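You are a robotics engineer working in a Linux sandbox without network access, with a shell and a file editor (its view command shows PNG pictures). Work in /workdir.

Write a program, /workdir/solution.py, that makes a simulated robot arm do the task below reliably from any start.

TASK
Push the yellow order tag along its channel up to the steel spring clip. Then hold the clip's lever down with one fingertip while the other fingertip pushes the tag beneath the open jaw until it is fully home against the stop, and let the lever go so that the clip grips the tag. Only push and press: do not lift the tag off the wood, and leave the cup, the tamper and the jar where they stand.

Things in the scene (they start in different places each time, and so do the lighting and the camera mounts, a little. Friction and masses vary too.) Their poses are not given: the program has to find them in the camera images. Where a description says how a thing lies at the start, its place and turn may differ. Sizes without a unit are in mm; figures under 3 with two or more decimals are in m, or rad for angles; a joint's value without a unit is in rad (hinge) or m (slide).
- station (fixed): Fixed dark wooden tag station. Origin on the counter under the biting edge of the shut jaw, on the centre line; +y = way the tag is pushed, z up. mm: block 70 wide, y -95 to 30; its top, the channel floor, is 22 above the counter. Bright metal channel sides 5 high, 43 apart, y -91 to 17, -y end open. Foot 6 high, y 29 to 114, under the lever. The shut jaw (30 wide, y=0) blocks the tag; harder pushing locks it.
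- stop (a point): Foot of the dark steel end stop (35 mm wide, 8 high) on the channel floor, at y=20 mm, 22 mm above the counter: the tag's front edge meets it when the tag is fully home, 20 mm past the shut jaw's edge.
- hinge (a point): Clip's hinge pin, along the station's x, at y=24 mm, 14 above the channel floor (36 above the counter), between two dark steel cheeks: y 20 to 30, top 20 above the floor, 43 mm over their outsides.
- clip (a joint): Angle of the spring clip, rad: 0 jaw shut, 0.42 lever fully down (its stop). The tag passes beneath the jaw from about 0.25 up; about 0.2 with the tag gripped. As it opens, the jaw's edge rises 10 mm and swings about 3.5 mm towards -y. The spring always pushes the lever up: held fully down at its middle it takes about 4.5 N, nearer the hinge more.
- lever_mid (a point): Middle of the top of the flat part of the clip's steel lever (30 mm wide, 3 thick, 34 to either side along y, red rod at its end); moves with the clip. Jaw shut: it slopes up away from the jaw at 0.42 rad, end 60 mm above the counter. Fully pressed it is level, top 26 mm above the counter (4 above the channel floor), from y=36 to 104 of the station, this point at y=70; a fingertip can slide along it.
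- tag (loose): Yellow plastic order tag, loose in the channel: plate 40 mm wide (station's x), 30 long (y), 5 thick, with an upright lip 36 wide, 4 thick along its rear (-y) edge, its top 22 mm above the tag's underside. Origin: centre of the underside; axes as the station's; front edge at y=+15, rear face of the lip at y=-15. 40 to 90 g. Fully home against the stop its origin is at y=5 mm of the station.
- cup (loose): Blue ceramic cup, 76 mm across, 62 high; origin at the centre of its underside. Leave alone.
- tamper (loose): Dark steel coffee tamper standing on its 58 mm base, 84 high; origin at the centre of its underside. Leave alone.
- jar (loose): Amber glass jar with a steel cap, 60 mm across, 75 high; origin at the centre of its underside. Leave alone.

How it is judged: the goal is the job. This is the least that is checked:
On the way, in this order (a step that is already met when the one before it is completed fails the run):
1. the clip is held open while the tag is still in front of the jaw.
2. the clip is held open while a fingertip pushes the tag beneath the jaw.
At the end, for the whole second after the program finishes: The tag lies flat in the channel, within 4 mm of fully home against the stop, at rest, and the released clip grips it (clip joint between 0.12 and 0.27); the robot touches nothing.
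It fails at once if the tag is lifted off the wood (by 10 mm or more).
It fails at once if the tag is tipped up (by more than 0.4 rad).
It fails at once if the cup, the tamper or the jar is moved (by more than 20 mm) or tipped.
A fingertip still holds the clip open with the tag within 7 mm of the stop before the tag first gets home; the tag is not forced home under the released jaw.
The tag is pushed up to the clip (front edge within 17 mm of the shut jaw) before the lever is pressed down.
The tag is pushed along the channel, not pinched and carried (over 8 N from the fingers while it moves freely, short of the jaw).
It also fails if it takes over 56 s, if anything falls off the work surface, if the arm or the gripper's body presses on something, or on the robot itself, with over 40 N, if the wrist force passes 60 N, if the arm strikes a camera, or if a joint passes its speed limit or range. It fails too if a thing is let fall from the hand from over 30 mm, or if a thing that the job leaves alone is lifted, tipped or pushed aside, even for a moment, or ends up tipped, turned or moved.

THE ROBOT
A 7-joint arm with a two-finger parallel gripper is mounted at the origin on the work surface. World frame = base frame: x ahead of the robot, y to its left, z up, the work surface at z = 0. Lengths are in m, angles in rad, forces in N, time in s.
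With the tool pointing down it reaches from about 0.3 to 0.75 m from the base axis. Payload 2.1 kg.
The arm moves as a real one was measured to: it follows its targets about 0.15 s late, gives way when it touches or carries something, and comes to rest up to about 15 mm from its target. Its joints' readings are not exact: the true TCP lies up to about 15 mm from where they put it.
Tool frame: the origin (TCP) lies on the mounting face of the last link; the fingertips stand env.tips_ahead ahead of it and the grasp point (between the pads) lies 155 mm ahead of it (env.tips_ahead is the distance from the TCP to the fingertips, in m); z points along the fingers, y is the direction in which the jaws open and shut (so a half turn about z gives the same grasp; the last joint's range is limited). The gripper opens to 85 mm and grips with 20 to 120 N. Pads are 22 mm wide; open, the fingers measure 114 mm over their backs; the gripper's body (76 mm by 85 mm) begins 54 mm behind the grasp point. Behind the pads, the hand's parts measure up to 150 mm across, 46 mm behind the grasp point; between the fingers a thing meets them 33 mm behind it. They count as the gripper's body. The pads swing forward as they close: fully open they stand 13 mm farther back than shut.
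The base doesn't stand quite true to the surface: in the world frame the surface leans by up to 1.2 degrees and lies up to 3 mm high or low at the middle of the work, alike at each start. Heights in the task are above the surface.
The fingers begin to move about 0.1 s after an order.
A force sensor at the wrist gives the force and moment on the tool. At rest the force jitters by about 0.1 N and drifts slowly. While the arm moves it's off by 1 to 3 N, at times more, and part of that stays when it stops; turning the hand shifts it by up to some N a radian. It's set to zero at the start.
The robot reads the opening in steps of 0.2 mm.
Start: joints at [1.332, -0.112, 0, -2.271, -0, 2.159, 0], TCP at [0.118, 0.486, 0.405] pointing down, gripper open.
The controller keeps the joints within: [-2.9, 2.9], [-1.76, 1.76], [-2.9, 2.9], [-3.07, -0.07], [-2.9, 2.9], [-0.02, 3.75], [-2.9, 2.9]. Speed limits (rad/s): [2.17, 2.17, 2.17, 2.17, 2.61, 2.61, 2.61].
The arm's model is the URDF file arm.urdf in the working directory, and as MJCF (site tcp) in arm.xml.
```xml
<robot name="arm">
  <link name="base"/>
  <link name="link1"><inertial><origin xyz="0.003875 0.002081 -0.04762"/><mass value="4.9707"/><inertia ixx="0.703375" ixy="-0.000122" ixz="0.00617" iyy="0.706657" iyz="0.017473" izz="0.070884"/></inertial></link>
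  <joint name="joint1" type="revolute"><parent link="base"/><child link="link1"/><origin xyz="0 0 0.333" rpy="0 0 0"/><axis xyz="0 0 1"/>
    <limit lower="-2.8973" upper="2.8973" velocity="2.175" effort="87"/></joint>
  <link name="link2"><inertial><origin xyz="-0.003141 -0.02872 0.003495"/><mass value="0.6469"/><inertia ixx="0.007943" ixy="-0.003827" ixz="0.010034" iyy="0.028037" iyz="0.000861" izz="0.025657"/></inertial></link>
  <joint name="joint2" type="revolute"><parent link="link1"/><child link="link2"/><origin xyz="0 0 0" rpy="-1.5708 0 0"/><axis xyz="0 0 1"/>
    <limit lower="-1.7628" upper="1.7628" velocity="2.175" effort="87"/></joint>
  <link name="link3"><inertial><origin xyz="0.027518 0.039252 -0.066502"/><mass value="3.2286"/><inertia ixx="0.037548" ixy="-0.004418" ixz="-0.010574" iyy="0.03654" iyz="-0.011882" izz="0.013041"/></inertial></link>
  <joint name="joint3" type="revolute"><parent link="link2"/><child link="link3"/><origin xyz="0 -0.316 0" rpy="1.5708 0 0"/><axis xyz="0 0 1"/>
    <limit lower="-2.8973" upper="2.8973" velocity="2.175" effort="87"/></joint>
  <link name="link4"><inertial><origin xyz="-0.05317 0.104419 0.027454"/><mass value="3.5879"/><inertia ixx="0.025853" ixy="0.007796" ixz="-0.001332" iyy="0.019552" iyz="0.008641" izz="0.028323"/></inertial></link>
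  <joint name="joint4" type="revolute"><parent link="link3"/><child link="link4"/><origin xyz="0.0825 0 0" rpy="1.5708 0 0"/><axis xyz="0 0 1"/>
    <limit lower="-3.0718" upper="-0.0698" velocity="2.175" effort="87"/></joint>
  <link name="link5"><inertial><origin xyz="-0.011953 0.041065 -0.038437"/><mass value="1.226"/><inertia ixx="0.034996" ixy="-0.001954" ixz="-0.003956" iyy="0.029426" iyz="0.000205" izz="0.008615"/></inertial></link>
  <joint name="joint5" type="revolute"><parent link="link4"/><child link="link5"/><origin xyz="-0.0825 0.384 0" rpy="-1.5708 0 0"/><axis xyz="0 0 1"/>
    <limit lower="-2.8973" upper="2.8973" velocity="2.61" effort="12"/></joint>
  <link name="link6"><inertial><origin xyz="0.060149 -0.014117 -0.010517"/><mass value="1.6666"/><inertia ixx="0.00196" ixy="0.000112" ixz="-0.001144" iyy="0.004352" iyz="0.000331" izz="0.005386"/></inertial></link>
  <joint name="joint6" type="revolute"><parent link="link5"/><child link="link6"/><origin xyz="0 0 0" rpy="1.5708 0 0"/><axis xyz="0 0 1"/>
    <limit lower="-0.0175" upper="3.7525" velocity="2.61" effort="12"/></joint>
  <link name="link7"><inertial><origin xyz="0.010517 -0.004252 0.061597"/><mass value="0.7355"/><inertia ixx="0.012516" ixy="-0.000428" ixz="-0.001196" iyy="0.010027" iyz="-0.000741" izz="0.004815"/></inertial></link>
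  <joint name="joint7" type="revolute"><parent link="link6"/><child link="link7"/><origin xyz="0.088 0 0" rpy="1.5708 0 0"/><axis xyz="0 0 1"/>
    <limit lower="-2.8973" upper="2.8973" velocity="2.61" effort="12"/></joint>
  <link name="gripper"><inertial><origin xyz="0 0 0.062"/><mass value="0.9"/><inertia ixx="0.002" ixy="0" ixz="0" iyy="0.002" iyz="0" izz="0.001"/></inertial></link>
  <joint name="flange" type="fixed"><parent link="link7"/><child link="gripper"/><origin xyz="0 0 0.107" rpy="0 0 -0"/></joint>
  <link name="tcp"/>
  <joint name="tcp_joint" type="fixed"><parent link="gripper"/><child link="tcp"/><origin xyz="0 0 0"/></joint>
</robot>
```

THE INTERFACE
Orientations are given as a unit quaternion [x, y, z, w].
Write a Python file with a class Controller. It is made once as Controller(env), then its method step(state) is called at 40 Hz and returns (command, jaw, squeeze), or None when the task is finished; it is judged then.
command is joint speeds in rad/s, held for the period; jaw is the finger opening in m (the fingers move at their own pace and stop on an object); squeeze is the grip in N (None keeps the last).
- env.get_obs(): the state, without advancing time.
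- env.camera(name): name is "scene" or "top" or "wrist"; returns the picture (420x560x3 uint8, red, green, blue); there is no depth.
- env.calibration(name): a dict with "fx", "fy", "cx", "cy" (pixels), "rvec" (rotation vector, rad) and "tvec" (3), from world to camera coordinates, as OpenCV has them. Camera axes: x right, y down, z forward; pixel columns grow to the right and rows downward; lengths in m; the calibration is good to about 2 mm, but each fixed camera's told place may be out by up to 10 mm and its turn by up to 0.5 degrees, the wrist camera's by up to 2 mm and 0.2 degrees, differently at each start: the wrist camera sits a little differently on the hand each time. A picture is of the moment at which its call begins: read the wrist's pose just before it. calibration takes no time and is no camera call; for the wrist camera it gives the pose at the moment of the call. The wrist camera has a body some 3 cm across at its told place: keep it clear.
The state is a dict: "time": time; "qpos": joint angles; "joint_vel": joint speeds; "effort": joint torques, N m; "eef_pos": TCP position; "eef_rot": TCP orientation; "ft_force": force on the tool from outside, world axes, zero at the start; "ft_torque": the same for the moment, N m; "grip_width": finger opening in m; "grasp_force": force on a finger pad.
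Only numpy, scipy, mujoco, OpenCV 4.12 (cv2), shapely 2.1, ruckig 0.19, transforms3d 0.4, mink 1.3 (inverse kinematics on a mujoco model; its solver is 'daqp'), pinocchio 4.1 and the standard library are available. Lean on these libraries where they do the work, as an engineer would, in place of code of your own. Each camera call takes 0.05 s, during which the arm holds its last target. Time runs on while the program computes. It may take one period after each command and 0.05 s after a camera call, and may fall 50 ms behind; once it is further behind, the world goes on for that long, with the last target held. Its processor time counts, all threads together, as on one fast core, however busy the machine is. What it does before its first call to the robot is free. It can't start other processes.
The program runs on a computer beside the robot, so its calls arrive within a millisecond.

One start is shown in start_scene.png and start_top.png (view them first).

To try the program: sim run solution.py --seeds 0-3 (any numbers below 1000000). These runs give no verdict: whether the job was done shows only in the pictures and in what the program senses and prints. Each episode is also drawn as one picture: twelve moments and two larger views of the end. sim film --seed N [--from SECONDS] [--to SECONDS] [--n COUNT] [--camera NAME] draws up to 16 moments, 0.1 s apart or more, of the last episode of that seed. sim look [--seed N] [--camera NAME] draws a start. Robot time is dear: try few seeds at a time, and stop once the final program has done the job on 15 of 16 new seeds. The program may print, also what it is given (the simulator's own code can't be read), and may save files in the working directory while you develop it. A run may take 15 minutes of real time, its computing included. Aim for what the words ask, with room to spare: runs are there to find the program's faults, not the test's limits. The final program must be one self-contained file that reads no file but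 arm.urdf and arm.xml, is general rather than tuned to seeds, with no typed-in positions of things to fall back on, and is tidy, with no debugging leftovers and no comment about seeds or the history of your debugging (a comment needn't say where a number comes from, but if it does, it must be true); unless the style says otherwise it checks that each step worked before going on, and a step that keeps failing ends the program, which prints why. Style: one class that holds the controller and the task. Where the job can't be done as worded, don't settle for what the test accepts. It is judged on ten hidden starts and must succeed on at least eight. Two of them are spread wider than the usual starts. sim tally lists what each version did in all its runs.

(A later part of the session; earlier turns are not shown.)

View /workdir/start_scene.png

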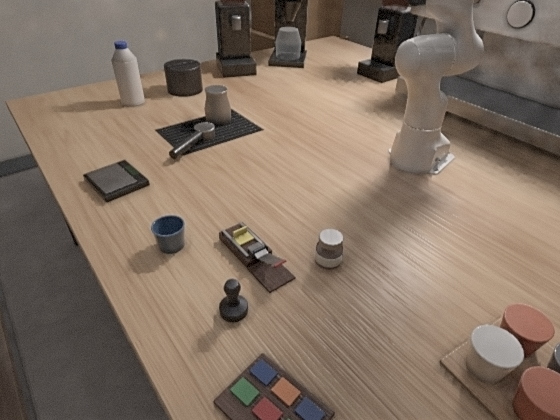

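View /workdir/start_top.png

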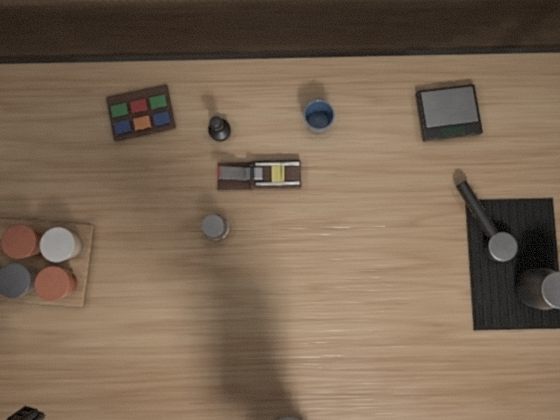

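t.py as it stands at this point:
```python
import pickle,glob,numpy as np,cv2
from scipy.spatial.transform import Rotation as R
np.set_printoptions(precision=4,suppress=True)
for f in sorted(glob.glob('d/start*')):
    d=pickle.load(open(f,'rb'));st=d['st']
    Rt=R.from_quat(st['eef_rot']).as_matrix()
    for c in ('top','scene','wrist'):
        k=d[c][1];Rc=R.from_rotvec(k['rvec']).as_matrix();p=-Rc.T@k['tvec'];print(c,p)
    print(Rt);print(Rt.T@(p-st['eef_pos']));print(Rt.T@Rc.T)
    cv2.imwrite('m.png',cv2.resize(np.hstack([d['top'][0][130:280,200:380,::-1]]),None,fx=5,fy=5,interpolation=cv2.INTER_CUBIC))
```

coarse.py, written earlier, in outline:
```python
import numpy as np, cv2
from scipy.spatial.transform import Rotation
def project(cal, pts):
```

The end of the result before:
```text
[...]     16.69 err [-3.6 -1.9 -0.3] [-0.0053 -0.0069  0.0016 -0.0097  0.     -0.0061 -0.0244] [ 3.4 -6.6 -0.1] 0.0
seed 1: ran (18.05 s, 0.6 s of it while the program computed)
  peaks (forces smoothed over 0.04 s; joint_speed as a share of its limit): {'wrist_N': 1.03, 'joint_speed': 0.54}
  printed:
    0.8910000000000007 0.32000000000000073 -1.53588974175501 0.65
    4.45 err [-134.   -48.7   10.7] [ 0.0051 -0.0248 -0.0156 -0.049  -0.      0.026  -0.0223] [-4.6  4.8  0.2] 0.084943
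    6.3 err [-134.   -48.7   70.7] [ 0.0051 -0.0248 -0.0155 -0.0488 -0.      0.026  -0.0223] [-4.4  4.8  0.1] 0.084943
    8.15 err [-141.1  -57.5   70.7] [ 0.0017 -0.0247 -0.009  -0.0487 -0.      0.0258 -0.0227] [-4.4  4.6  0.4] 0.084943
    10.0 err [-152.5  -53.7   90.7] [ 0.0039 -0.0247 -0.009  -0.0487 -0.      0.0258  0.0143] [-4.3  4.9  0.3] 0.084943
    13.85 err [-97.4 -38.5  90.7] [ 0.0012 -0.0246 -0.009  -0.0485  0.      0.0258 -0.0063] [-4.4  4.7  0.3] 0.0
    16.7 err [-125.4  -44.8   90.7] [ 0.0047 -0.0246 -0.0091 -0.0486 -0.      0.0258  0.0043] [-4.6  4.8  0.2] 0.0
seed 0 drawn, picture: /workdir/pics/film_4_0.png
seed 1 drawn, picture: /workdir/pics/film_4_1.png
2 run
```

```bash
cd /workdir; cat > t.py <<'E'
import pickle,glob,numpy as np,cv2
np.set_printoptions(precision=4,suppress=True,linewidth=200)
for f in sorted(glob.glob('d/probe*')):
    log,pics=pickle.load(open(f,'rb'))
    if pics[0][0]['eef_pos'][0]>.7: continue
    print(f)
    im=[p[2][...,::-1] for p in pics]
    cv2.imwrite('m.png',np.vstack([np.hstack(im[:3]),np.hstack(im[3:])]))
    cv2.imwrite('m2.png',cv2.resize(im[3],None,fx=3,fy=3,interpolation=cv2.INTER_CUBIC))
    for st,q,j in log[::6]: print(round(st['time'],2),q,(q-st['qpos'])*1000//1,st['ft_force'].round(1),round(st['grip_width'],4))
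E
python t.py
```

View /workdir/m.png

View /workdir/m2.png

```text
d/probe_1799220219954774249.pk
0.0 [ 1.332  -0.1098  0.     -2.2705 -0.      2.1592  0.    ] [-1.  0.  0.  0. -1.  0.  0.] [0. 0. 0.] 0.0855
0.79 [ 1.3294 -0.1092  0.     -2.27   -0.      2.1594  0.0008] [-3.  0.  0.  0. -1.  0.  0.] [0.  0.1 0. ] 0.0849
0.94 [ 1.3169 -0.1059  0.     -2.2676 -0.      2.1602  0.0045] [-16.   3.   0.   2.  -1.   0.   4.] [-0.2 -0.2  0. ] 0.0849
1.09 [ 1.2885 -0.0985  0.     -2.262  -0.      2.1621  0.0128] [-37.  11.   0.   8.   0.   2.  12.] [-1.   0.3  0.1] 0.0849
1.24 [ 1.2411 -0.0862  0.     -2.2527 -0.      2.1651  0.0266] [-59.  21.   1.  17.  -1.   5.  26.] [-1.4  0.9 -0.1] 0.0849
1.39 [ 1.1735 -0.0686  0.     -2.2395 -0.      2.1695  0.0464] [-82.  33.   5.  29.   0.  10.  46.] [-0.5  1.1 -0.4] 0.0849
1.54 [ 1.0865 -0.046   0.     -2.2224 -0.      2.1752  0.0719] [-106.   43.    9.   37.   -1.   13.   66.] [-0.7  1.7  0.1] 0.0849
1.69 [ 0.9824 -0.0189  0.     -2.202  -0.      2.182   0.1024] [-127.   49.   12.   41.   -1.   13.   81.] [ 0.5 -0.3 -0.7] 0.0849
1.84 [ 0.8645  0.0117  0.     -2.1789 -0.      2.1897  0.1369] [-144.   52.   16.   44.    0.   13.   93.] [ 1.9  0.2 -0.3] 0.0849
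1.99 [ 0.7373  0.0448  0.     -2.154  -0.      2.198   0.1741] [-155.   54.   19.   46.   -1.   14.  103.] [2.5 0.7 0.5] 0.0849
2.14 [ 0.6058  0.079   0.     -2.1283 -0.      2.2065  0.2126] [-161.   55.   22.   47.   -1.   14.  109.] [1.1 0.8 0.6] 0.0849
2.29 [ 0.4751  0.1129  0.     -2.1027 -0.      2.215   0.2509] [-161.   54.   24.   47.   -1.   14.  113.] [ 5.3 -0.7  1. ] 0.0849
2.44 [ 0.3505  0.1453  0.     -2.0783 -0.      2.2231  0.2873] [-155.   52.   26.   45.   -1.   13.  113.] [ 4.3 -0.9 -1.8] 0.0849
2.59 [ 0.2368  0.1749  0.     -2.056  -0.      2.2306  0.3206] [-143.   48.   26.   43.   -1.   13.  109.] [ 3.  -4.4  0.4] 0.0849
2.74 [ 0.138   0.2006  0.     -2.0366 -0.      2.237   0.3496] [-126.   43.   26.   39.   -1.   12.  101.] [ 5.7 -2.7 -2.6] 0.0849
2.89 [ 0.0573  0.2216  0.     -2.0208 -0.      2.2422  0.3732] [-106.   38.   26.   35.   -1.   12.   91.] [ 4.5 -7.8  1. ] 0.0849
3.04 [-0.0036  0.2374  0.     -2.0089 -0.      2.2462  0.391 ] [-84.  32.  26.  30.  -1.  11.  79.] [ 3.9 -6.8  1.5] 0.0849
3.19 [-0.0444  0.248   0.     -2.0009 -0.      2.2489  0.4029] [-62.  25.  26.  25.  -1.  11.  65.] [ 3.8 -7.9  0.5] 0.0849
3.34 [-0.067   0.2539  0.     -1.9965 -0.      2.2503  0.4096] [-42.  19.  24.  20.  -1.  10.  52.] [ 4.  -8.2 -0.6] 0.0849
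3.49 [-0.0755  0.2561  0.     -1.9948 -0.      2.2509  0.412 ] [-25.  15.  21.  16.  -1.  10.  39.] [ 3.8 -6.6 -0.5] 0.0849
3.64 [-0.0764  0.2563  0.     -1.9946 -0.      2.2509  0.4123] [-16.  12.  18.  14.  -1.  10.  30.] [ 3.3 -7.2 -0.6] 0.0849
3.79 [-0.0764  0.2563  0.     -1.9946 -0.      2.2509  0.4123] [-15.  12.  16.  13.  -1.  10.  24.] [ 3.6 -6.8 -0.1] 0.0849
3.94 [-0.0764  0.2563  0.     -1.9946 -0.      2.2509  0.4123] [-15.  12.  15.  13.  -1.  10.  22.] [ 3.4 -6.6 -0.3] 0.0849
4.09 [-0.0764  0.2563  0.     -1.9946 -0.      2.2509  0.4123] [-15.  12.  15.  13.  -1.  10.  22.] [ 3.5 -6.6 -0.1] 0.0849
4.24 [-0.0764  0.2563  0.     -1.9946 -0.      2.2509  0.4123] [-15.  12.  15.  13.  -1.  10.  22.] [ 3.4 -6.7  0.1] 0.0849
4.39 [-0.0764  0.2563  0.     -1.9946 -0.      2.2509  0.4123] [-15.  12.  15.  13.  -1.  10.  22.] [ 3.6 -6.8 -0.1] 0.0849
4.59 [-0.0764  0.2578  0.     -1.9952 -0.      2.253   0.4123] [-15.  13.  15.  12.  -1.  12.  22.] [ 3.6 -6.6 -0.1] 0.0849
4.74 [-0.0764  0.2686  0.     -1.9994 -0.      2.268   0.4123] [-15.  23.  15.   8.  -1.  27.  22.] [ 3.4 -6.9  0.3] 0.0849
4.89 [-0.0764  0.2901  0.     -2.0077 -0.      2.2978  0.4123] [-15.  37.  15.   0.  -1.  50.  22.] [ 3.6 -7.   1. ] 0.0849
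5.04 [-0.0764  0.316   0.     -2.0178 -0.      2.3338  0.4123] [-15.  39.  15. -10.  -1.  64.  22.] [ 3.4 -7.3 -0. ] 0.0849
5.19 [-0.0764  0.3375  0.     -2.0261 -0.      2.3636  0.4123] [-15.  27.  15. -14.  -1.  60.  22.] [ 3.1 -8.3 -0.6] 0.0849
5.34 [-0.0764  0.3483  0.     -2.0303 -0.      2.3786  0.4123] [-15.  10.  15. -13.  -1.  43.  22.] [ 3.6 -6.8 -0.5] 0.0849
5.49 [-0.0764  0.3498  0.     -2.0308 -0.      2.3806  0.4123] [-15.  -4.  15. -11.  -1.  27.  22.] [ 3.4 -7.  -0.2] 0.0849
5.64 [-0.0764  0.3498  0.     -2.0308 -0.      2.3806  0.4123] [-15.  -6.  15. -11.  -1.  24.  22.] [ 3.5 -6.7 -0.3] 0.0849
5.79 [-0.0764  0.3498  0.     -2.0308 -0.      2.3806  0.4123] [-15.  -6.  15. -11.  -1.  23.  22.] [ 3.6 -6.9  0.1] 0.0849
5.94 [-0.0764  0.3498  0.     -2.0308 -0.      2.3806  0.4123] [-15.  -6.  15. -11.  -1.  23.  22.] [ 3.6 -6.7 -0.2] 0.0849
6.09 [-0.0764  0.3498  0.     -2.0308 -0.      2.3806  0.4123] [-15.  -6.  15. -11.  -1.  23.  22.] [ 3.6 -6.8 -0.1] 0.0849
6.24 [-0.0764  0.3498  0.     -2.0308 -0.      2.3806  0.4123] [-15.  -6.  15. -11.  -1.  23.  22.] [ 3.4 -6.5 -0.2] 0.0849
6.44 [-0.0761  0.3487  0.     -2.0325 -0.      2.3812  0.4127] [-15.  -7.  15. -13.  -1.  24.  22.] [ 3.5 -6.7 -0.1] 0.0849
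6.59 [-0.0736  0.3408  0.     -2.0448 -0.      2.3856  0.4151] [-12. -15.  15. -25.   0.  28.  24.] [ 3.5 -6.8 -0.2] 0.0849
6.74 [-0.0688  0.3251  0.     -2.0692 -0.      2.3943  0.4199] [ -8. -30.  14. -48.  -1.  36.  28.] [ 3.7 -6.9  0.3] 0.0849
6.89 [-0.063   0.3061  0.     -2.0986 -0.      2.4047  0.4258] [ -2. -47.  10. -66.  -1.  41.  29.] [ 4.  -7.1  0.7] 0.0849
7.04 [-0.0581  0.2904  0.     -2.123  -0.      2.4134  0.4306] [  3. -49.   4. -66.  -1.  41.  29.] [ 3.7 -7.1  0.1] 0.0849
7.19 [-0.0557  0.2825  0.     -2.1352 -0.      2.4177  0.433 ] [  5. -37.   0. -51.   0.  37.  27.] [ 3.5 -6.5  0.6] 0.0849
7.34 [-0.0554  0.2814  0.     -2.1369 -0.      2.4183  0.4334] [  4. -23.  -1. -32.  -1.  31.  25.] [ 3.9 -7.   0. ] 0.0849
7.49 [-0.0554  0.2814  0.     -2.1369 -0.      2.4183  0.4334] [  3. -18.  -1. -24.  -1.  28.  24.] [ 3.5 -6.8  0.1] 0.0849
7.64 [-0.0554  0.2814  0.     -2.1369 -0.      2.4183  0.4334] [  3. -18.  -1. -24.  -1.  27.  24.] [ 3.7 -6.8 -0.1] 0.0849
7.79 [-0.0554  0.2814  0.     -2.1369 -0.      2.4183  0.4334] [  3. -18.  -1. -24.  -1.  27.  24.] [ 3.8 -6.7 -0.2] 0.0849
7.94 [-0.0554  0.2814  0.     -2.1369 -0.      2.4183  0.4334] [  3. -18.  -1. -24.  -1.  26.  24.] [ 3.8 -6.6 -0.1] 0.0849
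8.09 [-0.0554  0.2814  0.     -2.1369 -0.      2.4183  0.4334] [  3. -18.  -1. -24.  -1.  27.  24.] [ 3.7 -6.7 -0.1] 0.0849
8.29 [-0.0552  0.2834  0.     -2.1348 -0.      2.4182  0.4335] [  4. -16.  -1. -22.  -1.  26.  24.] [ 3.7 -6.7 -0.2] 0.0849
8.44 [-0.0541  0.2978  0.     -2.1194 -0.      2.4171  0.4346] [ 5. -1. -1. -6. -1. 25. 25.] [ 3.4 -6.8 -0.1] 0.0849
8.59 [-0.052   0.3264  0.     -2.0887 -0.      2.415   0.4367] [ 6. 27. -1. 24. -1. 20. 27.] [ 3.6 -6.9 -0.4] 0.0849
8.74 [-0.0495  0.3608  0.     -2.0517 -0.      2.4125  0.4392] [ 7. 57. -1. 58. -1. 11. 27.] [ 3.5 -6.8  0.5] 0.0849
8.89 [-0.0474  0.3894  0.     -2.021  -0.      2.4104  0.4413] [ 6. 61. -1. 64. -1.  5. 26.] [ 3.  -7.4  0.2] 0.0849
9.04 [-0.0463  0.4038  0.     -2.0056 -0.      2.4093  0.4424] [ 5. 40. -1. 44. -1.  4. 25.] [ 3.3 -7.1  0.6] 0.0849
9.19 [-0.0462  0.4058  0.     -2.0034 -0.      2.4092  0.4425] [ 4. 16. -1. 21. -1.  4. 24.] [ 4.  -7.3 -0.3] 0.0849
9.34 [-0.0462  0.4058  0.     -2.0034 -0.      2.4092  0.4425] [ 4.  8. -1. 12. -1.  4. 24.] [ 3.8 -6.7 -0.2] 0.0849
9.49 [-0.0462  0.4058  0.     -2.0034 -0.      2.4092  0.4425] [ 4.  8. -1. 11. -1.  4. 24.] [ 3.4 -6.8  0.1] 0.0849
9.64 [-0.0462  0.4058  0.     -2.0034 -0.      2.4092  0.4425] [ 4.  8. -1. 11. -1.  4. 24.] [ 3.7 -6.8 -0.1] 0.0849
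9.79 [-0.0462  0.4058  0.     -2.0034 -0.      2.4092  0.4425] [ 4.  8. -1. 11. -1.  4. 24.] [ 3.5 -6.7 -0.1] 0.0849
9.94 [-0.0462  0.4058  0.     -2.0034 -0.      2.4092  0.4425] [ 4.  8. -1. 11. -1.  4. 24.] [ 3.6 -6.7 -0.1] 0.0849
10.14 [-0.0463  0.4058  0.     -2.0035 -0.      2.4092  0.4425] [ 4.  8. -1. 11. -1.  4. 24.] [ 3.4 -6.7 -0. ] 0.0849
10.29 [-0.0468  0.4054  0.     -2.004  -0.      2.4094  0.4419] [ 3.  7. -1. 10. -1.  4. 23.] [ 3.5 -7.  -0.1] 0.0657
10.44 [-0.0483  0.4045  0.     -2.0055 -0.      2.41    0.4404] [ 2.  6. -1.  9. -1.  5. 22.] [ 3.4 -6.7  0.1] 0.0434
10.59 [-0.051   0.4029  0.     -2.0081 -0.      2.411   0.4377] [-1.  5. -1.  6.  0.  6. 19.] [ 3.6 -6.7  0.1] 0.0197
10.74 [-0.055   0.4004  0.     -2.0121 -0.      2.4125  0.4337] [-5.  2. -1.  2. -1.  7. 15.] [ 3.6 -6.9  0.1] 0.0002
10.89 [-0.0604  0.3972  0.     -2.0174 -0.      2.4145  0.4284] [-9. -1. -1. -3. -1.  9. 10.] [ 3.7 -6.8  0.2] 0.0
11.04 [-0.0669  0.3932  0.     -2.0238 -0.      2.417   0.4218] [-10.  -5.   0. -10.  -1.  12.   3.] [ 3.8 -7.   0.1] 0.0
11.19 [-0.0744  0.3886  0.     -2.0312 -0.      2.4198  0.4143] [-11. -10.   0. -17.  -1.  14.  -4.] [ 3.1 -6.4 -0.2] 0.0
11.34 [-0.0826  0.3836  0.     -2.0393 -0.      2.4229  0.4061] [-12. -15.   0. -23.  -1.  17. -13.] [ 3.4 -6.7 -0.2] 0.0
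11.49 [-0.0913  0.3783  0.     -2.0478 -0.      2.4261  0.3975] [-13. -20.   0. -29.  -1.  21. -21.] [ 3.3 -6.5 -1.1] 0.0
11.64 [-0.1     0.373   0.     -2.0563 -0.      2.4294  0.3888] [-13. -25.   0. -34.  -1.  24. -28.] [ 3.5 -7.3  0.9] 0.0
11.79 [-0.1084  0.3679  0.     -2.0646 -0.      2.4325  0.3804] [-13. -29.   0. -38.  -1.  27. -29.] [ 3.4 -7.2 -0.1] 0.0
11.94 [-0.1162  0.3631  0.     -2.0723 -0.      2.4354  0.3726] [-12. -29.   0. -39.  -1.  30. -29.] [ 4.2 -7.  -0.2] 0.0
12.09 [-0.123   0.3589  0.     -2.0791 -0.      2.438   0.3657] [-11. -27.   0. -37.  -1.  31. -28.] [ 3.9 -6.8 -0.2] 0.0
12.24 [-0.1288  0.3554  0.     -2.0847 -0.      2.4402  0.3599] [-10. -26.   0. -35.  -1.  30. -26.] [ 3.6 -6.6 -0.2] 0.0
12.39 [-0.1333  0.3527  0.     -2.0891 -0.      2.4418  0.3555] [ -9. -25.   0. -33.  -1.  29. -25.] [ 3.1 -6.6 -0.2] 0.0
12.54 [-0.1364  0.3508  0.     -2.0922 -0.      2.443   0.3523] [ -7. -23.   0. -32.  -1.  29. -24.] [ 3.6 -6.5  0.1] 0.0
12.69 [-0.1383  0.3497  0.     -2.094  -0.      2.4437  0.3505] [ -6. -22.   0. -30.  -1.  28. -22.] [ 3.4 -7.  -0.1] 0.0
12.84 [-0.1391  0.3492  0.     -2.0949 -0.      2.444   0.3496] [ -5. -21.   0. -28.  -1.  27. -21.] [ 3.4 -6.8  0. ] 0.0
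12.99 [-0.1393  0.3491  0.     -2.095  -0.      2.4441  0.3495] [ -4. -20.   0. -27.  -1.  27. -20.] [ 3.6 -7.   0.2] 0.0
13.14 [-0.1393  0.3491  0.     -2.095  -0.      2.4441  0.3495] [ -4. -20.   0. -27.  -1.  26. -20.] [ 3.7 -6.9  0.1] 0.0
13.29 [-0.1393  0.3491  0.     -2.095  -0.      2.4441  0.3495] [ -4. -20.   0. -26.  -1.  26. -20.] [ 3.5 -6.8  0. ] 0.0
13.44 [-0.1393  0.3491  0.     -2.095  -0.      2.4441  0.3495] [ -4. -20.   0. -26.  -1.  26. -20.] [ 3.5 -6.8 -0.1] 0.0
13.59 [-0.1393  0.3491  0.     -2.095  -0.      2.4441  0.3495] [ -4. -20.   0. -26.  -1.  26. -20.] [ 3.6 -6.8 -0.1] 0.0
13.74 [-0.1393  0.3491  0.     -2.095  -0.      2.4441  0.3495] [ -4. -20.   0. -27.  -1.  26. -20.] [ 3.7 -6.9 -0. ] 0.0
13.94 [-0.1392  0.3491  0.     -2.095  -0.      2.4441  0.3495] [ -4. -20.   0. -26.  -1.  26. -20.] [ 3.5 -6.8 -0. ] 0.0
14.09 [-0.1387  0.3494  0.     -2.0945 -0.      2.4439  0.35  ] [ -4. -20.   0. -26.  -1.  26. -19.] [ 3.6 -6.9 -0.1] 0.0
14.24 [-0.1369  0.3504  0.     -2.0929 -0.      2.4433  0.3518] [ -2. -19.   0. -24.  -1.  25. -18.] [ 3.6 -6.8  0. ] 0.0
14.39 [-0.1337  0.3522  0.     -2.09   -0.      2.4422  0.355 ] [  1. -17.   0. -21.  -1.  24. -14.] [ 3.6 -6.8 -0. ] 0.0
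14.54 [-0.129   0.3548  0.     -2.0858 -0.      2.4406  0.3597] [  6. -14.   0. -17.  -1.  22. -10.] [ 3.6 -7.2 -0. ] 0.0
14.69 [-0.1232  0.3581  0.     -2.0805 -0.      2.4386  0.3656] [ 10. -11.  -2. -12.  -1.  19.  -4.] [ 3.5 -7.1 -0.1] 0.0
14.84 [-0.1167  0.3617  0.     -2.0747 -0.      2.4364  0.3721] [11. -7. -2. -6. -1. 16.  3.] [ 3.2 -6.8 -0.5] 0.0
14.99 [-0.11    0.3655  0.     -2.0687 -0.      2.4341  0.3787] [11. -4. -2.  0. -1. 12.  9.] [ 3.3 -6.9 -0.1] 0.0
15.14 [-0.1039  0.3689  0.     -2.0632 -0.      2.4321  0.3848] [11.  0. -2.  5. -1. 10. 15.] [ 2.8 -6.6 -0.1] 0.0
15.29 [-0.0988  0.3718  0.     -2.0586 -0.      2.4303  0.3899] [10.  3. -2.  7. -1.  8. 20.] [ 3.4 -6.4 -0.2] 0.0
15.44 [-0.095   0.3739  0.     -2.0552 -0.      2.429   0.3937] [ 9.  5. -2.  9. -1.  7. 24.] [ 3.7 -6.9  0.2] 0.0
15.59 [-0.0928  0.3751  0.     -2.0532 -0.      2.4283  0.3959] [ 7.  6. -2.  9. -1.  6. 26.] [ 3.6 -7.1  0.1] 0.0
15.74 [-0.0919  0.3756  0.     -2.0524 -0.      2.428   0.3968] [ 6.  6. -2.  9. -1.  6. 25.] [ 4.1 -6.7  0.1] 0.0
15.89 [-0.0918  0.3757  0.     -2.0523 -0.      2.4279  0.3969] [ 5.  6. -2.  9. -1.  6. 24.] [ 3.7 -6.8 -0.1] 0.0
16.04 [-0.0918  0.3757  0.     -2.0523 -0.      2.4279  0.3969] [ 5.  6. -2.  9. -1.  6. 24.] [ 3.6 -6.9 -0. ] 0.0
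16.19 [-0.0918  0.3757  0.     -2.0523 -0.      2.4279  0.3969] [ 5.  6. -2.  9. -1.  6. 24.] [ 3.7 -6.6 -0.1] 0.0
16.34 [-0.0918  0.3757  0.     -2.0523 -0.      2.4279  0.3969] [ 5.  6. -2.  9. -1.  6. 24.] [ 3.6 -6.8 -0.2] 0.0
16.49 [-0.0918  0.3757  0.     -2.0523 -0.      2.4279  0.3969] [ 5.  6. -2.  9. -1.  6. 24.] [ 3.6 -6.8 -0.1] 0.0
16.64 [-0.0918  0.3757  0.     -2.0523 -0.      2.4279  0.3969] [ 5.  6. -2.  9. -1.  6. 24.] [ 3.5 -6.7 -0. ] 0.0
```

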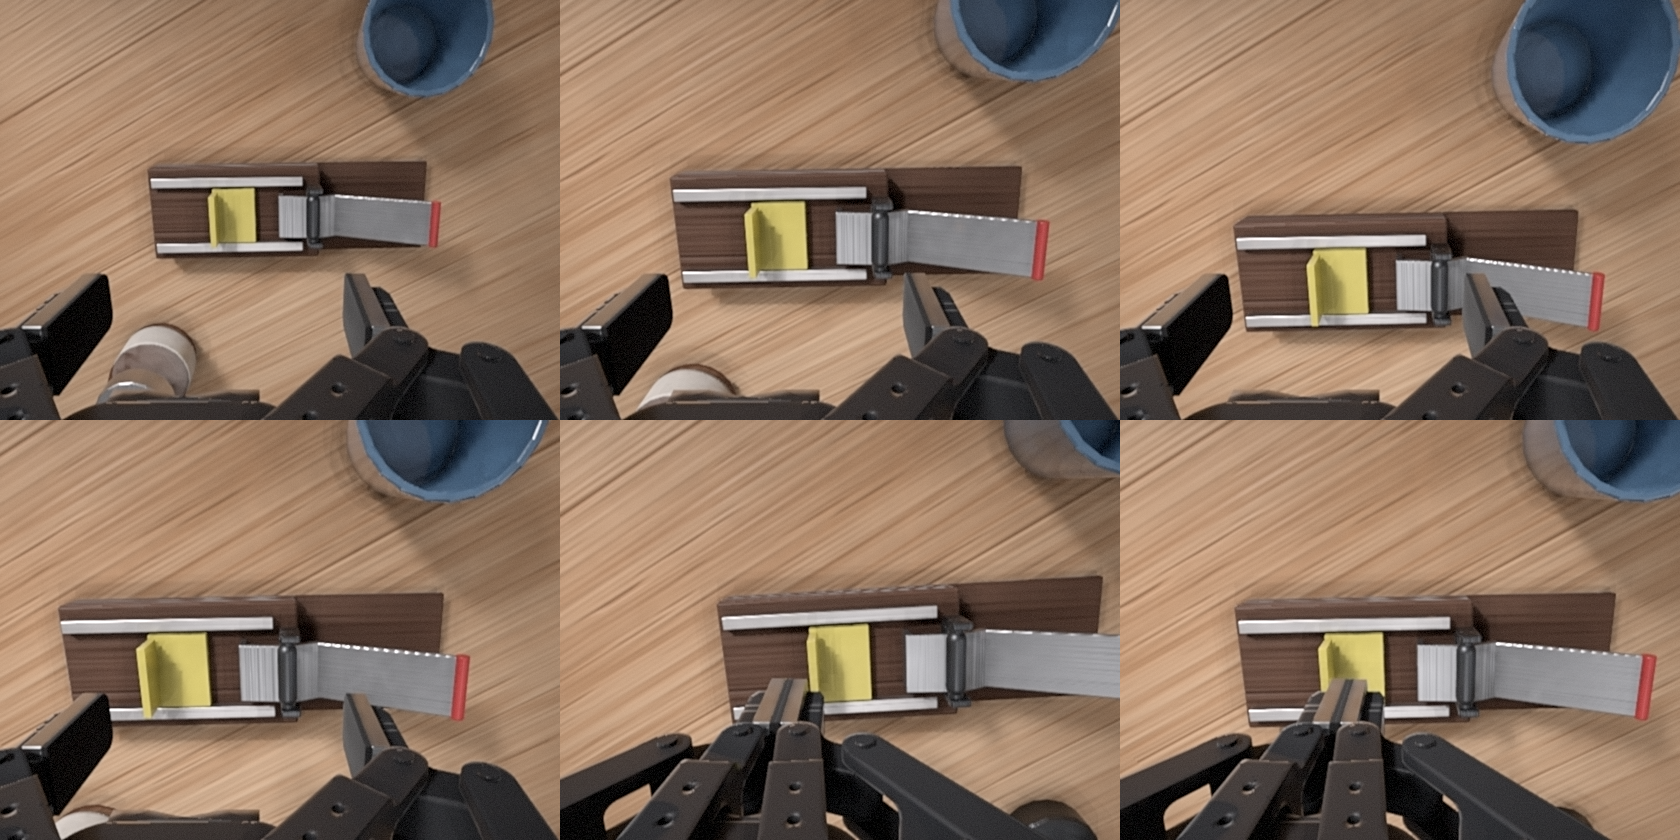

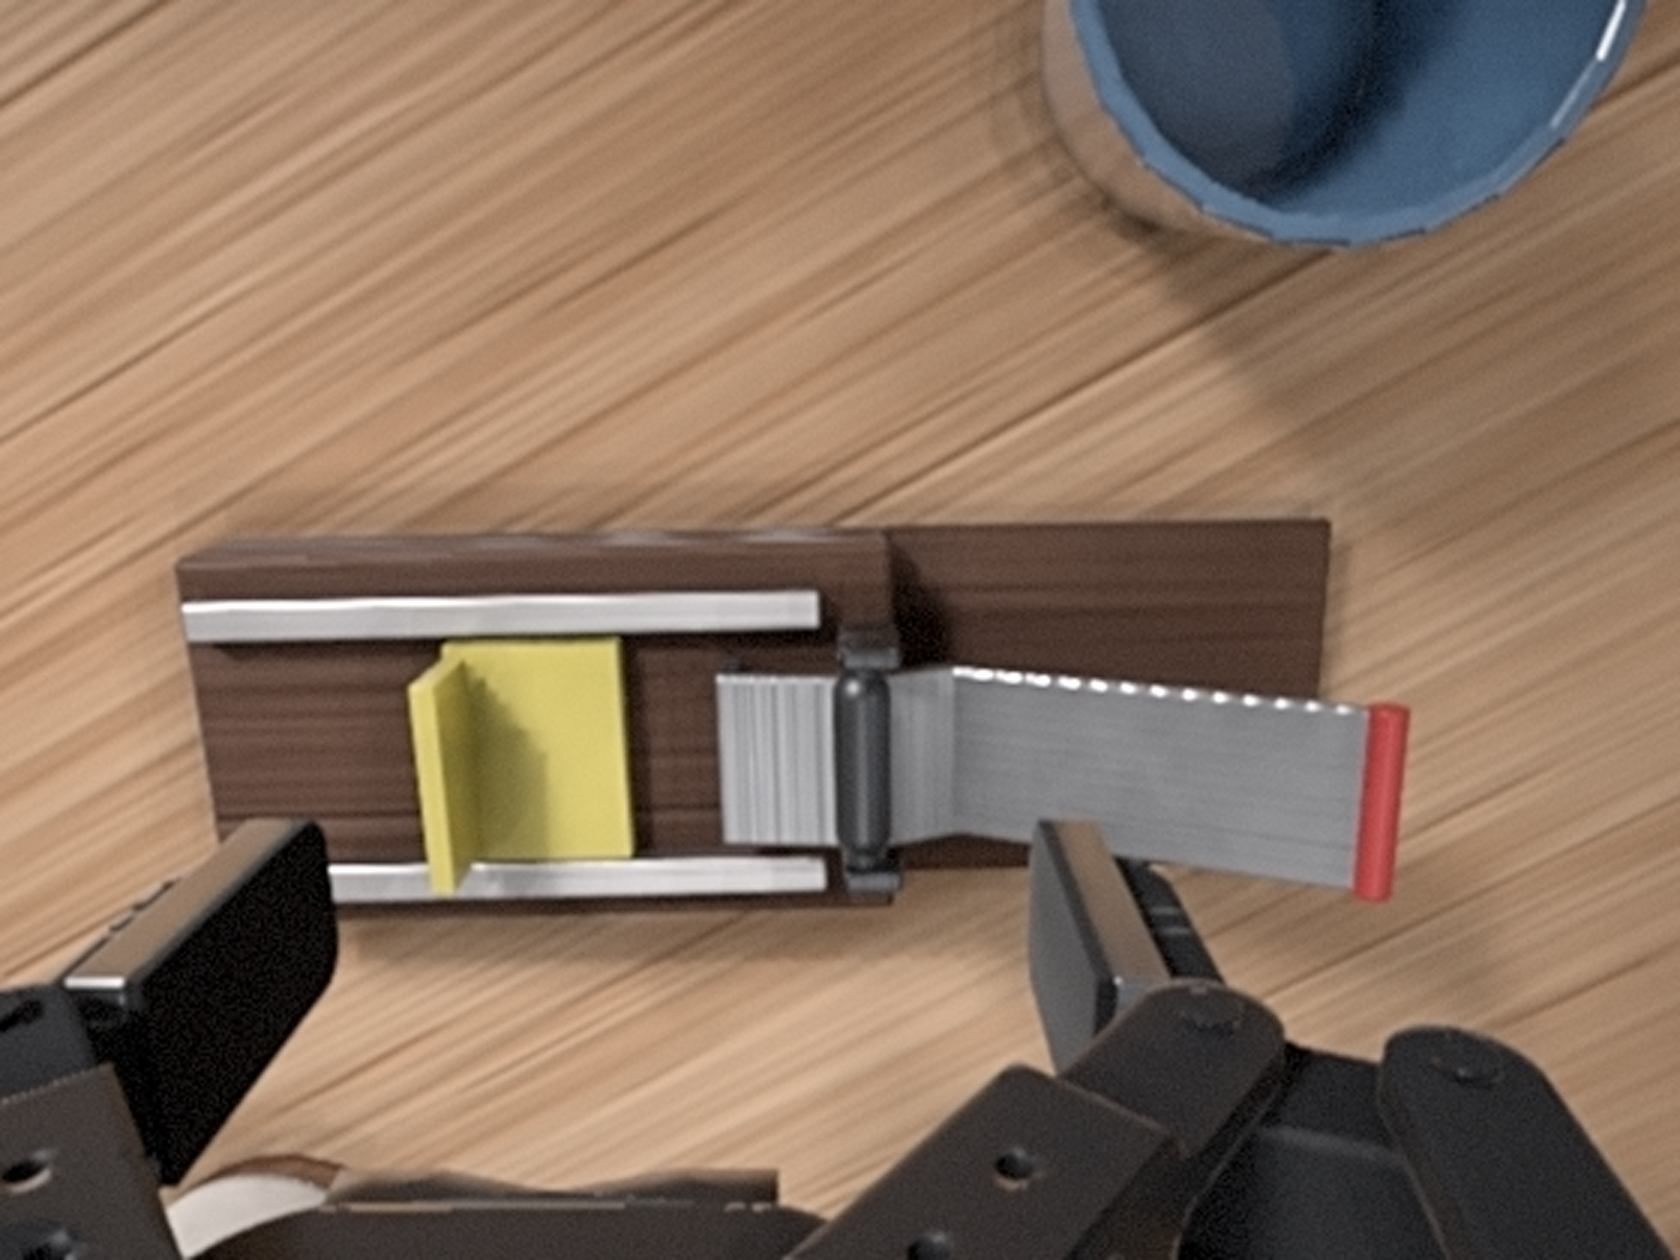

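```bash
cd /workdir; cat > ident.py <<'E'
import pickle,glob,numpy as np,mujoco
np.set_printoptions(precision=3,suppress=True,linewidth=200)
m=mujoco.MjModel.from_xml_path('arm.xml');d=mujoco.MjData(m)
log,pics=pickle.load(open('d/probe_1799220219954774249.pk','rb'))
log=log[1:]
t=np.array([l[0]['time'] for l in log]);Q=np.array([l[0]['qpos'] for l in log]);V=np.array([l[0]['joint_vel'] for l in log]);E=np.array([l[0]['effort'] for l in log]);T=np.array([l[1] for l in log])
G=[];Js=[];Ms=[]
for q,v in zip(Q,V):
    d.qpos[:]=q;d.qvel[:]=v;mujoco.mj_forward(m,d);G.append(d.qfrc_bias.copy())
    J=np.zeros((6,7));mujoco.mj_jacSite(m,d,J[:3],J[3:],0);Js.append(J)
G=np.array(G);Js=np.array(Js)
print((E-G)[::25]); print('noise',Q[135:145].std(0)*1e3,V[135:145].std(0))
for lag in (0,.0125,.025,.0375,.05,.075):
    Td=np.stack([np.interp(t-lag,t+.025,T[:,j]) for j in range(7)],1);e=Td-Q
    A=[]
    for i in range(len(t)):
        J=Js[i];Jp,Jr=J[:3],J[3:]
        A.append(np.c_[np.diag(e[i]),Jp.T@Jp@e[i],Jr.T@Jr@e[i],-np.diag(V[i]),-Jp.T@Jp@V[i],-Jr.T@Jr@V[i],np.eye(7)])
    A=np.concatenate(A);b=(E-G).ravel();x=np.linalg.lstsq(A,b,rcond=None)[0];print(lag,(A@x-b).std(),x)
E
python ident.py
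```

```text
[[-0.055 -0.026 -0.056  0.257  0.004  0.046 -0.061]
 [-1.992  0.57  -1.889  1.619 -0.116  0.686  0.245]
 [-0.914  0.466 -0.831  1.806 -0.243  0.899  0.4  ]
 [ 0.787  0.015  1.091  1.767 -0.139  0.899  0.423]
 [ 1.88  -0.308  2.91   1.761  0.133  0.895  0.427]
 [-0.234 -0.03   1.106  1.683  0.251  0.869  0.478]
 [-0.307 -0.025  1.048  1.683  0.259  0.869  0.505]
 [-0.311  0.621  1.049 -0.55   0.265  0.901  0.489]
 [-0.265 -1.017  1.097  0.2    0.276  0.887  0.494]
 [-0.266 -1.023  1.1    0.209  0.272  0.883  0.501]
 [ 1.059 -3.268  1.119 -0.091  0.231  0.925  0.5  ]
 [ 1.186 -2.181  0.983 -0.247  0.219  0.896  0.493]
 [ 1.193 -2.161  0.983 -0.249  0.218  0.896  0.49 ]
 [ 1.258  0.382  1.048  1.494  0.225  0.871  0.494]
 [ 1.365 -0.476  1.116  1.533  0.219  0.562  0.493]
 [ 1.342 -0.473  1.102  1.52   0.223  0.565  0.498]
 [-0.658 -0.515 -0.596  0.689  0.142  0.475  0.324]
 [-0.257 -2.013 -0.257 -0.245 -0.206  0.614 -0.451]
 [-0.137 -2.488 -0.122 -0.289 -0.221  0.895 -0.503]
 [-0.142 -2.516 -0.047 -0.277 -0.221  0.887 -0.493]
 [-0.225 -2.521 -0.079 -0.293 -0.205  0.886 -0.502]
 [-0.212 -2.528 -0.077 -0.291 -0.199  0.89  -0.498]
 [ 1.751 -2.378  1.442  0.498 -0.128  0.89  -0.285]
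 [ 1.302 -1.39   1.057  1.519  0.185  0.757  0.374]
 [ 1.322 -0.626  0.98   1.543  0.221  0.64   0.489]
 [ 1.338 -0.637  0.994  1.552  0.216  0.633  0.495]]
noise [0.011 0.012 0.012 0.013 0.016 0.009 0.027] [0.001 0.001 0.    0.001 0.001 0.001 0.001]
0 0.1646484500983192 [  53.53    38.344   39.308   29.81  1658.323   21.651   19.203  462.578    3.813    9.418    5.714    0.658    5.407   -3.581    2.548    3.811   52.237    1.3      0.465   -0.722    0.429    0.541
    0.13     0.304   -0.055]
0.0125 0.14307862327634482 [  52.251   36.876   40.911   29.401 1380.954   22.071   17.487  514.159    5.895    8.624    5.562    2.141    5.261   -2.814    2.429    3.16    52.772    1.569    0.463   -0.653    0.425    0.486
    0.104    0.262   -0.056]
0.025 0.12043425235632658 [  50.182   34.833   42.878   28.667 1057.852   22.496   15.465  573.888    8.306    7.753    5.407    3.22     5.075   -2.184    2.303    2.492   52.981    1.831    0.459   -0.575    0.418    0.42
    0.073    0.214   -0.057]
0.0375 0.10093690953001894 [ 47.774  32.94   44.802  27.865 760.725  22.86   13.593 629.488  10.541   6.877   5.281   3.763   4.842  -1.874   2.141   1.922  51.336   2.007   0.453  -0.503   0.41    0.358   0.045   0.17
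  -0.058]
0.05 0.08486436771622206 [ 44.621  30.642  47.017  26.768 426.751  23.232  11.528 690.614  12.976   5.971   5.182   3.652   4.578  -1.67    1.969   1.379  48.861   2.148   0.445  -0.425   0.398   0.29    0.014   0.122
  -0.058]
0.075 0.08232128889689067 [  38.131   26.972   50.895   24.544 -149.439   23.821    8.129  793.11    16.98     4.333    5.103    1.869    3.965   -1.738    1.533    0.63    38.3      2.158    0.427   -0.292    0.372    0.174
   -0.04     0.043   -0.058]
```

```bash
cd /workdir; cat > geo.py <<'E'
import pickle,numpy as np,cv2
from scipy.spatial.transform import Rotation as Ro
from scipy.optimize import least_squares
from scipy.ndimage import map_coordinates,gaussian_filter
from coarse import project
np.set_printoptions(precision=2,suppress=True,linewidth=200)
log,pics=pickle.load(open('d/probe_1799220219954774249.pk','rb'))
def edges(g):
    w,fw=g
    return [((-21.5,-88,27),(-21.5,14,27),(-1,0,0)),((-21.5-w,-88,22),(-21.5-w,14,22),(1,0,0)),
     ((21.5,-88,22),(21.5,14,22),(1,0,0)),((21.5+w,-88,27),(21.5+w,14,27),(-1,0,0)),
     ((-25,17,27),(-22,17,27),(0,-1,0)),((22,17,27),(25,17,27),(0,-1,0)),
     ((-35,-90,0),(-35,25,0),(-1,0,0)),((-fw,35,0),(-fw,110,0),(-1,0,0)),((35,-90,22),(35,10,22),(1,0,0)),
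     ((-18,-95,22),(18,-95,22),(0,-1,0)),((-32,114,6),(-5,114,6),(0,1,0))]
st,cal,img=pics[3]
obj=np.array([(-35,-95,22),(-35,114,6),(35,30,22),(-24,17,27),(24,17,27),(-24,-91,27)])*1e-3
px=np.array([(178,567),(1330,522),(892,903),(820,608),(826,875),(184,622)])/3.
K=np.array([[cal['fx'],0,cal['cx']],[0,cal['fy'],cal['cy']],[0,0,1]])
_,r,t=cv2.solvePnP(obj,px,K,None,flags=cv2.SOLVEPNP_SQPNP)
Rc=Ro.from_rotvec(cal['rvec']);R0=Rc.inv()*Ro.from_rotvec(r.ravel());p0=Rc.inv().apply(t.ravel()-cal['tvec'])
out=[]
for st,cal,img in pics:
    x=np.r_[p0,R0.as_rotvec()];g=(5,35)
    L=gaussian_filter(img.mean(2),0.7)
    for rng in (8,5,3,3):
        P=[];N=[];I=[]
        for i,(a,b,n) in enumerate(edges(g)):
            k=max(4,int(np.linalg.norm(np.subtract(a,b))/3));P+=list(np.linspace(a,b,k));N+=[n]*k;I+=[i]*k
        P=np.array(P)*1e-3;N=np.array(N)*1e-3;I=np.array(I)
        pr=lambda x,P:project(cal,Ro.from_rotvec(x[3:]).apply(P)+x[:3])
        u=pr(x,P);n=pr(x,P+N)-u;sc=np.linalg.norm(n,axis=1);n/=sc[:,None]
        s=np.arange(-rng,rng+.01,.25);q=u[:,None]+s[None,:,None]*n[:,None]
        G=np.gradient(map_coordinates(L,[q[...,1],q[...,0]],order=3),axis=1)*4
        j=G.argmax(1);ok=(G.max(1)>8)&(j>0)&(j<len(s)-1);tg=u+s[j,None]*n
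        f=lambda x:((pr(x,P)-tg)*n).sum(1)
        x=least_squares(lambda x:f(x)[ok],x,loss='cauchy',f_scale=.5).x
    print(x[:3]*1e3,np.degrees(Ro.from_rotvec(x[3:]).as_euler('xyz')),np.array([np.median(-(f(x)/sc)[ok&(I==i)]) if (ok&(I==i)).any() else np.nan for i in range(I.max()+1)]))
    v=cv2.resize(img[...,::-1],None,fx=3,fy=3,interpolation=cv2.INTER_CUBIC)
    def dots(uv,c):
        for a in uv: cv2.circle(v,tuple(int(b) for b in a*3+1),2,c,-1)
    dots(pr(x,P),(0,255,0))
    s_=np.linspace(12,80,18);c,sn=np.cos(.42),np.sin(.42)
    for xx in(-15,15):dots(pr(x,np.c_[s_*0+xx,24+s_*c+10*sn,36+s_*sn-10*c]*1e-3),(255,0,0))
    dots(pr(x,np.array([(-15,0,22),(15,0,22)])*1e-3),(255,0,255))
    w=st['grip_width']/2;z=.1734-(.013 if w>.03 else 0)
    dots(project(cal,Ro.from_quat(st['eef_rot']).apply([(a,b*(w+d),z) for a in(-.011,.011) for b in(-1,1) for d in(0,.0065)])+st['eef_pos']),(0,0,255))
    out.append(v)
cv2.imwrite('m.png',np.vstack([out[3][450:1100],out[5][450:1100]]))
E
python geo.py
```

View /workdir/m.png

```text
[608.37 -37.2    2.4 ] [ -1.41  -4.32 -25.54] [ 0.   -1.29  0.14 -0.52  0.07  0.65 -0.46  0.47 -2.08 -0.33 -0.27]
[606.53 -35.6    0.24] [ -1.14  -0.91 -26.16] [-0.18 -0.42   nan -1.77  0.05 -0.16 -0.08  0.   -0.   -0.01  0.16]
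[607.77 -34.53   0.84] [ -0.96  -1.77 -25.82] [-0.15 -0.14  1.72 -1.52 -0.04 -0.04 -0.03 -0.   -1.   -0.   -0.01]
[607.24 -35.35   0.36] [ -0.92  -1.11 -26.1 ] [-0.2  -0.27   nan   nan  0.02 -0.13 -0.44 -0.   -0.16  0.13  0.01]
[604.97 -34.75  -0.16] [ -1.16  -0.82 -26.13] [-0.2  -0.32  1.18 -0.23 -0.01 -0.34 -0.49 -0.05 -0.25  0.12  0.03]
[606.88 -33.32   2.68] [ -3.73  -2.43 -26.27] [-0.13 -0.39  0.81 -0.58   nan   nan -0.13  0.   -1.53 -0.09 -0.04]
```

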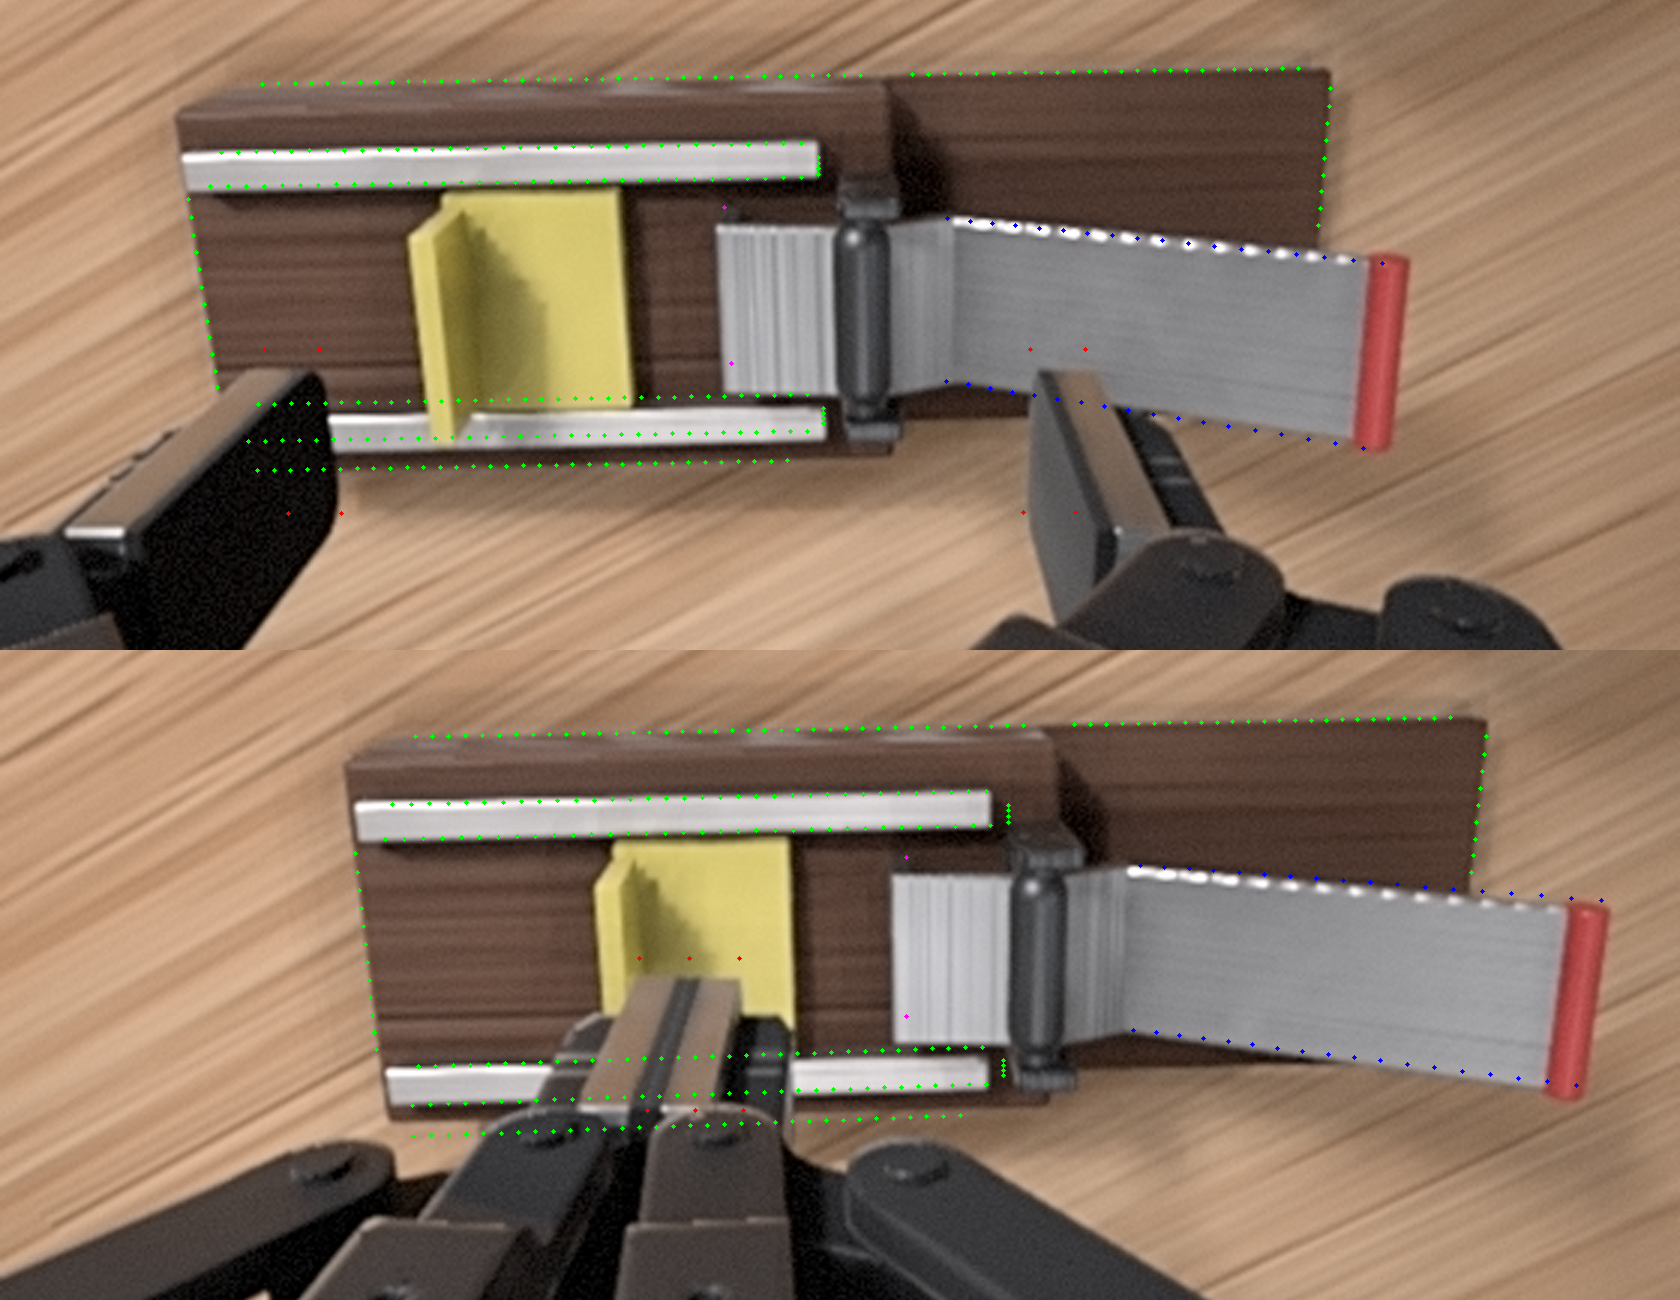

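```bash
cd /workdir; sed -i 's/((-21.5-w,-88,22),(-21.5-w,14,22)/((-21.5-w,-88,27),(-21.5-w,14,27)/; s/((21.5,-88,22),(21.5,14,22)/((21.5,-88,27),(21.5,14,27)/; s/g=(5,35)/g=(6,35)/; s/for rng in (8,5,3,3)/for rng in (10,8,6,5,3,3)/; s/loss=.cauchy.,f_scale=.5/loss="cauchy",f_scale=rng\/4/' geo.py; python geo.py; sed -i 's/g=(6,35)/g=(7,35)/' geo.py; python geo.py
```

```text
[607.09 -36.93   0.56] [ -1.35  -1.26 -26.32] [-0.33 -0.4  -0.18 -1.    0.1  -0.16 -0.1  -0.03 -0.36  0.01  0.04]
[606.63 -35.6    0.47] [ -1.1   -1.28 -26.08] [-0.31 -0.4  -0.07 -0.97  0.06 -0.07 -0.01 -0.02 -0.32 -0.    0.  ]
[607.79 -34.6    0.79] [ -0.82  -2.32 -25.81] [-0.46 -0.31 -0.34 -0.63 -0.12 -0.12 -0.15 -0.01 -1.04  0.13  0.03]
[607.41 -35.38   0.6 ] [ -0.9   -1.66 -25.98] [-0.27 -0.39 -0.   -0.89 -0.02 -0.08 -0.14 -0.   -0.47  0.01 -0.  ]
[605.23 -34.81   0.32] [ -1.23  -1.62 -25.95] [-0.26 -0.26 -0.01 -0.56 -0.    0.01 -0.06 -0.01 -0.76  0.   -0.03]
[606.45 -34.96   0.39] [ -1.02  -1.93 -25.92] [-0.25 -0.29 -0.15 -0.6   0.   -0.13 -0.14 -0.01 -0.75  0.03  0.01]
[607.01 -36.96  -0.41] [ -1.32   0.06 -26.3 ] [ 0.03  0.01 -0.38 -0.01 -0.   -0.34 -0.26 -0.2  -0.18  0.32  0.2 ]
[606.56 -35.66  -0.17] [ -1.14  -0.11 -26.08] [ 0.15  0.14 -0.17  0.01  0.01 -0.21  0.01 -0.15 -0.02  0.16  0.3 ]
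[607.76 -34.57  -0.32] [ -0.72  -0.63 -25.85] [ 0.15  0.14 -0.01 -0.   -0.17 -0.32 -0.31 -0.01 -0.35  0.63  0.18]
[607.31 -35.44  -0.08] [ -1.02  -0.39 -26.03] [ 0.2   0.13 -0.    0.01 -0.07 -0.1  -0.16 -0.14 -0.16  0.27  0.3 ]
[605.1  -34.9   -0.79] [ -0.9   -0.06 -25.97] [ 0.26  0.13  0.02  0.14 -0.41 -0.66 -0.16 -0.16 -0.15  0.31  0.14]
[606.3  -34.95  -0.36] [ -1.02  -0.41 -25.97] [ 0.26  0.14 -0.09  0.16 -0.1  -0.25 -0.29 -0.01 -0.33  0.27  0.13]
```

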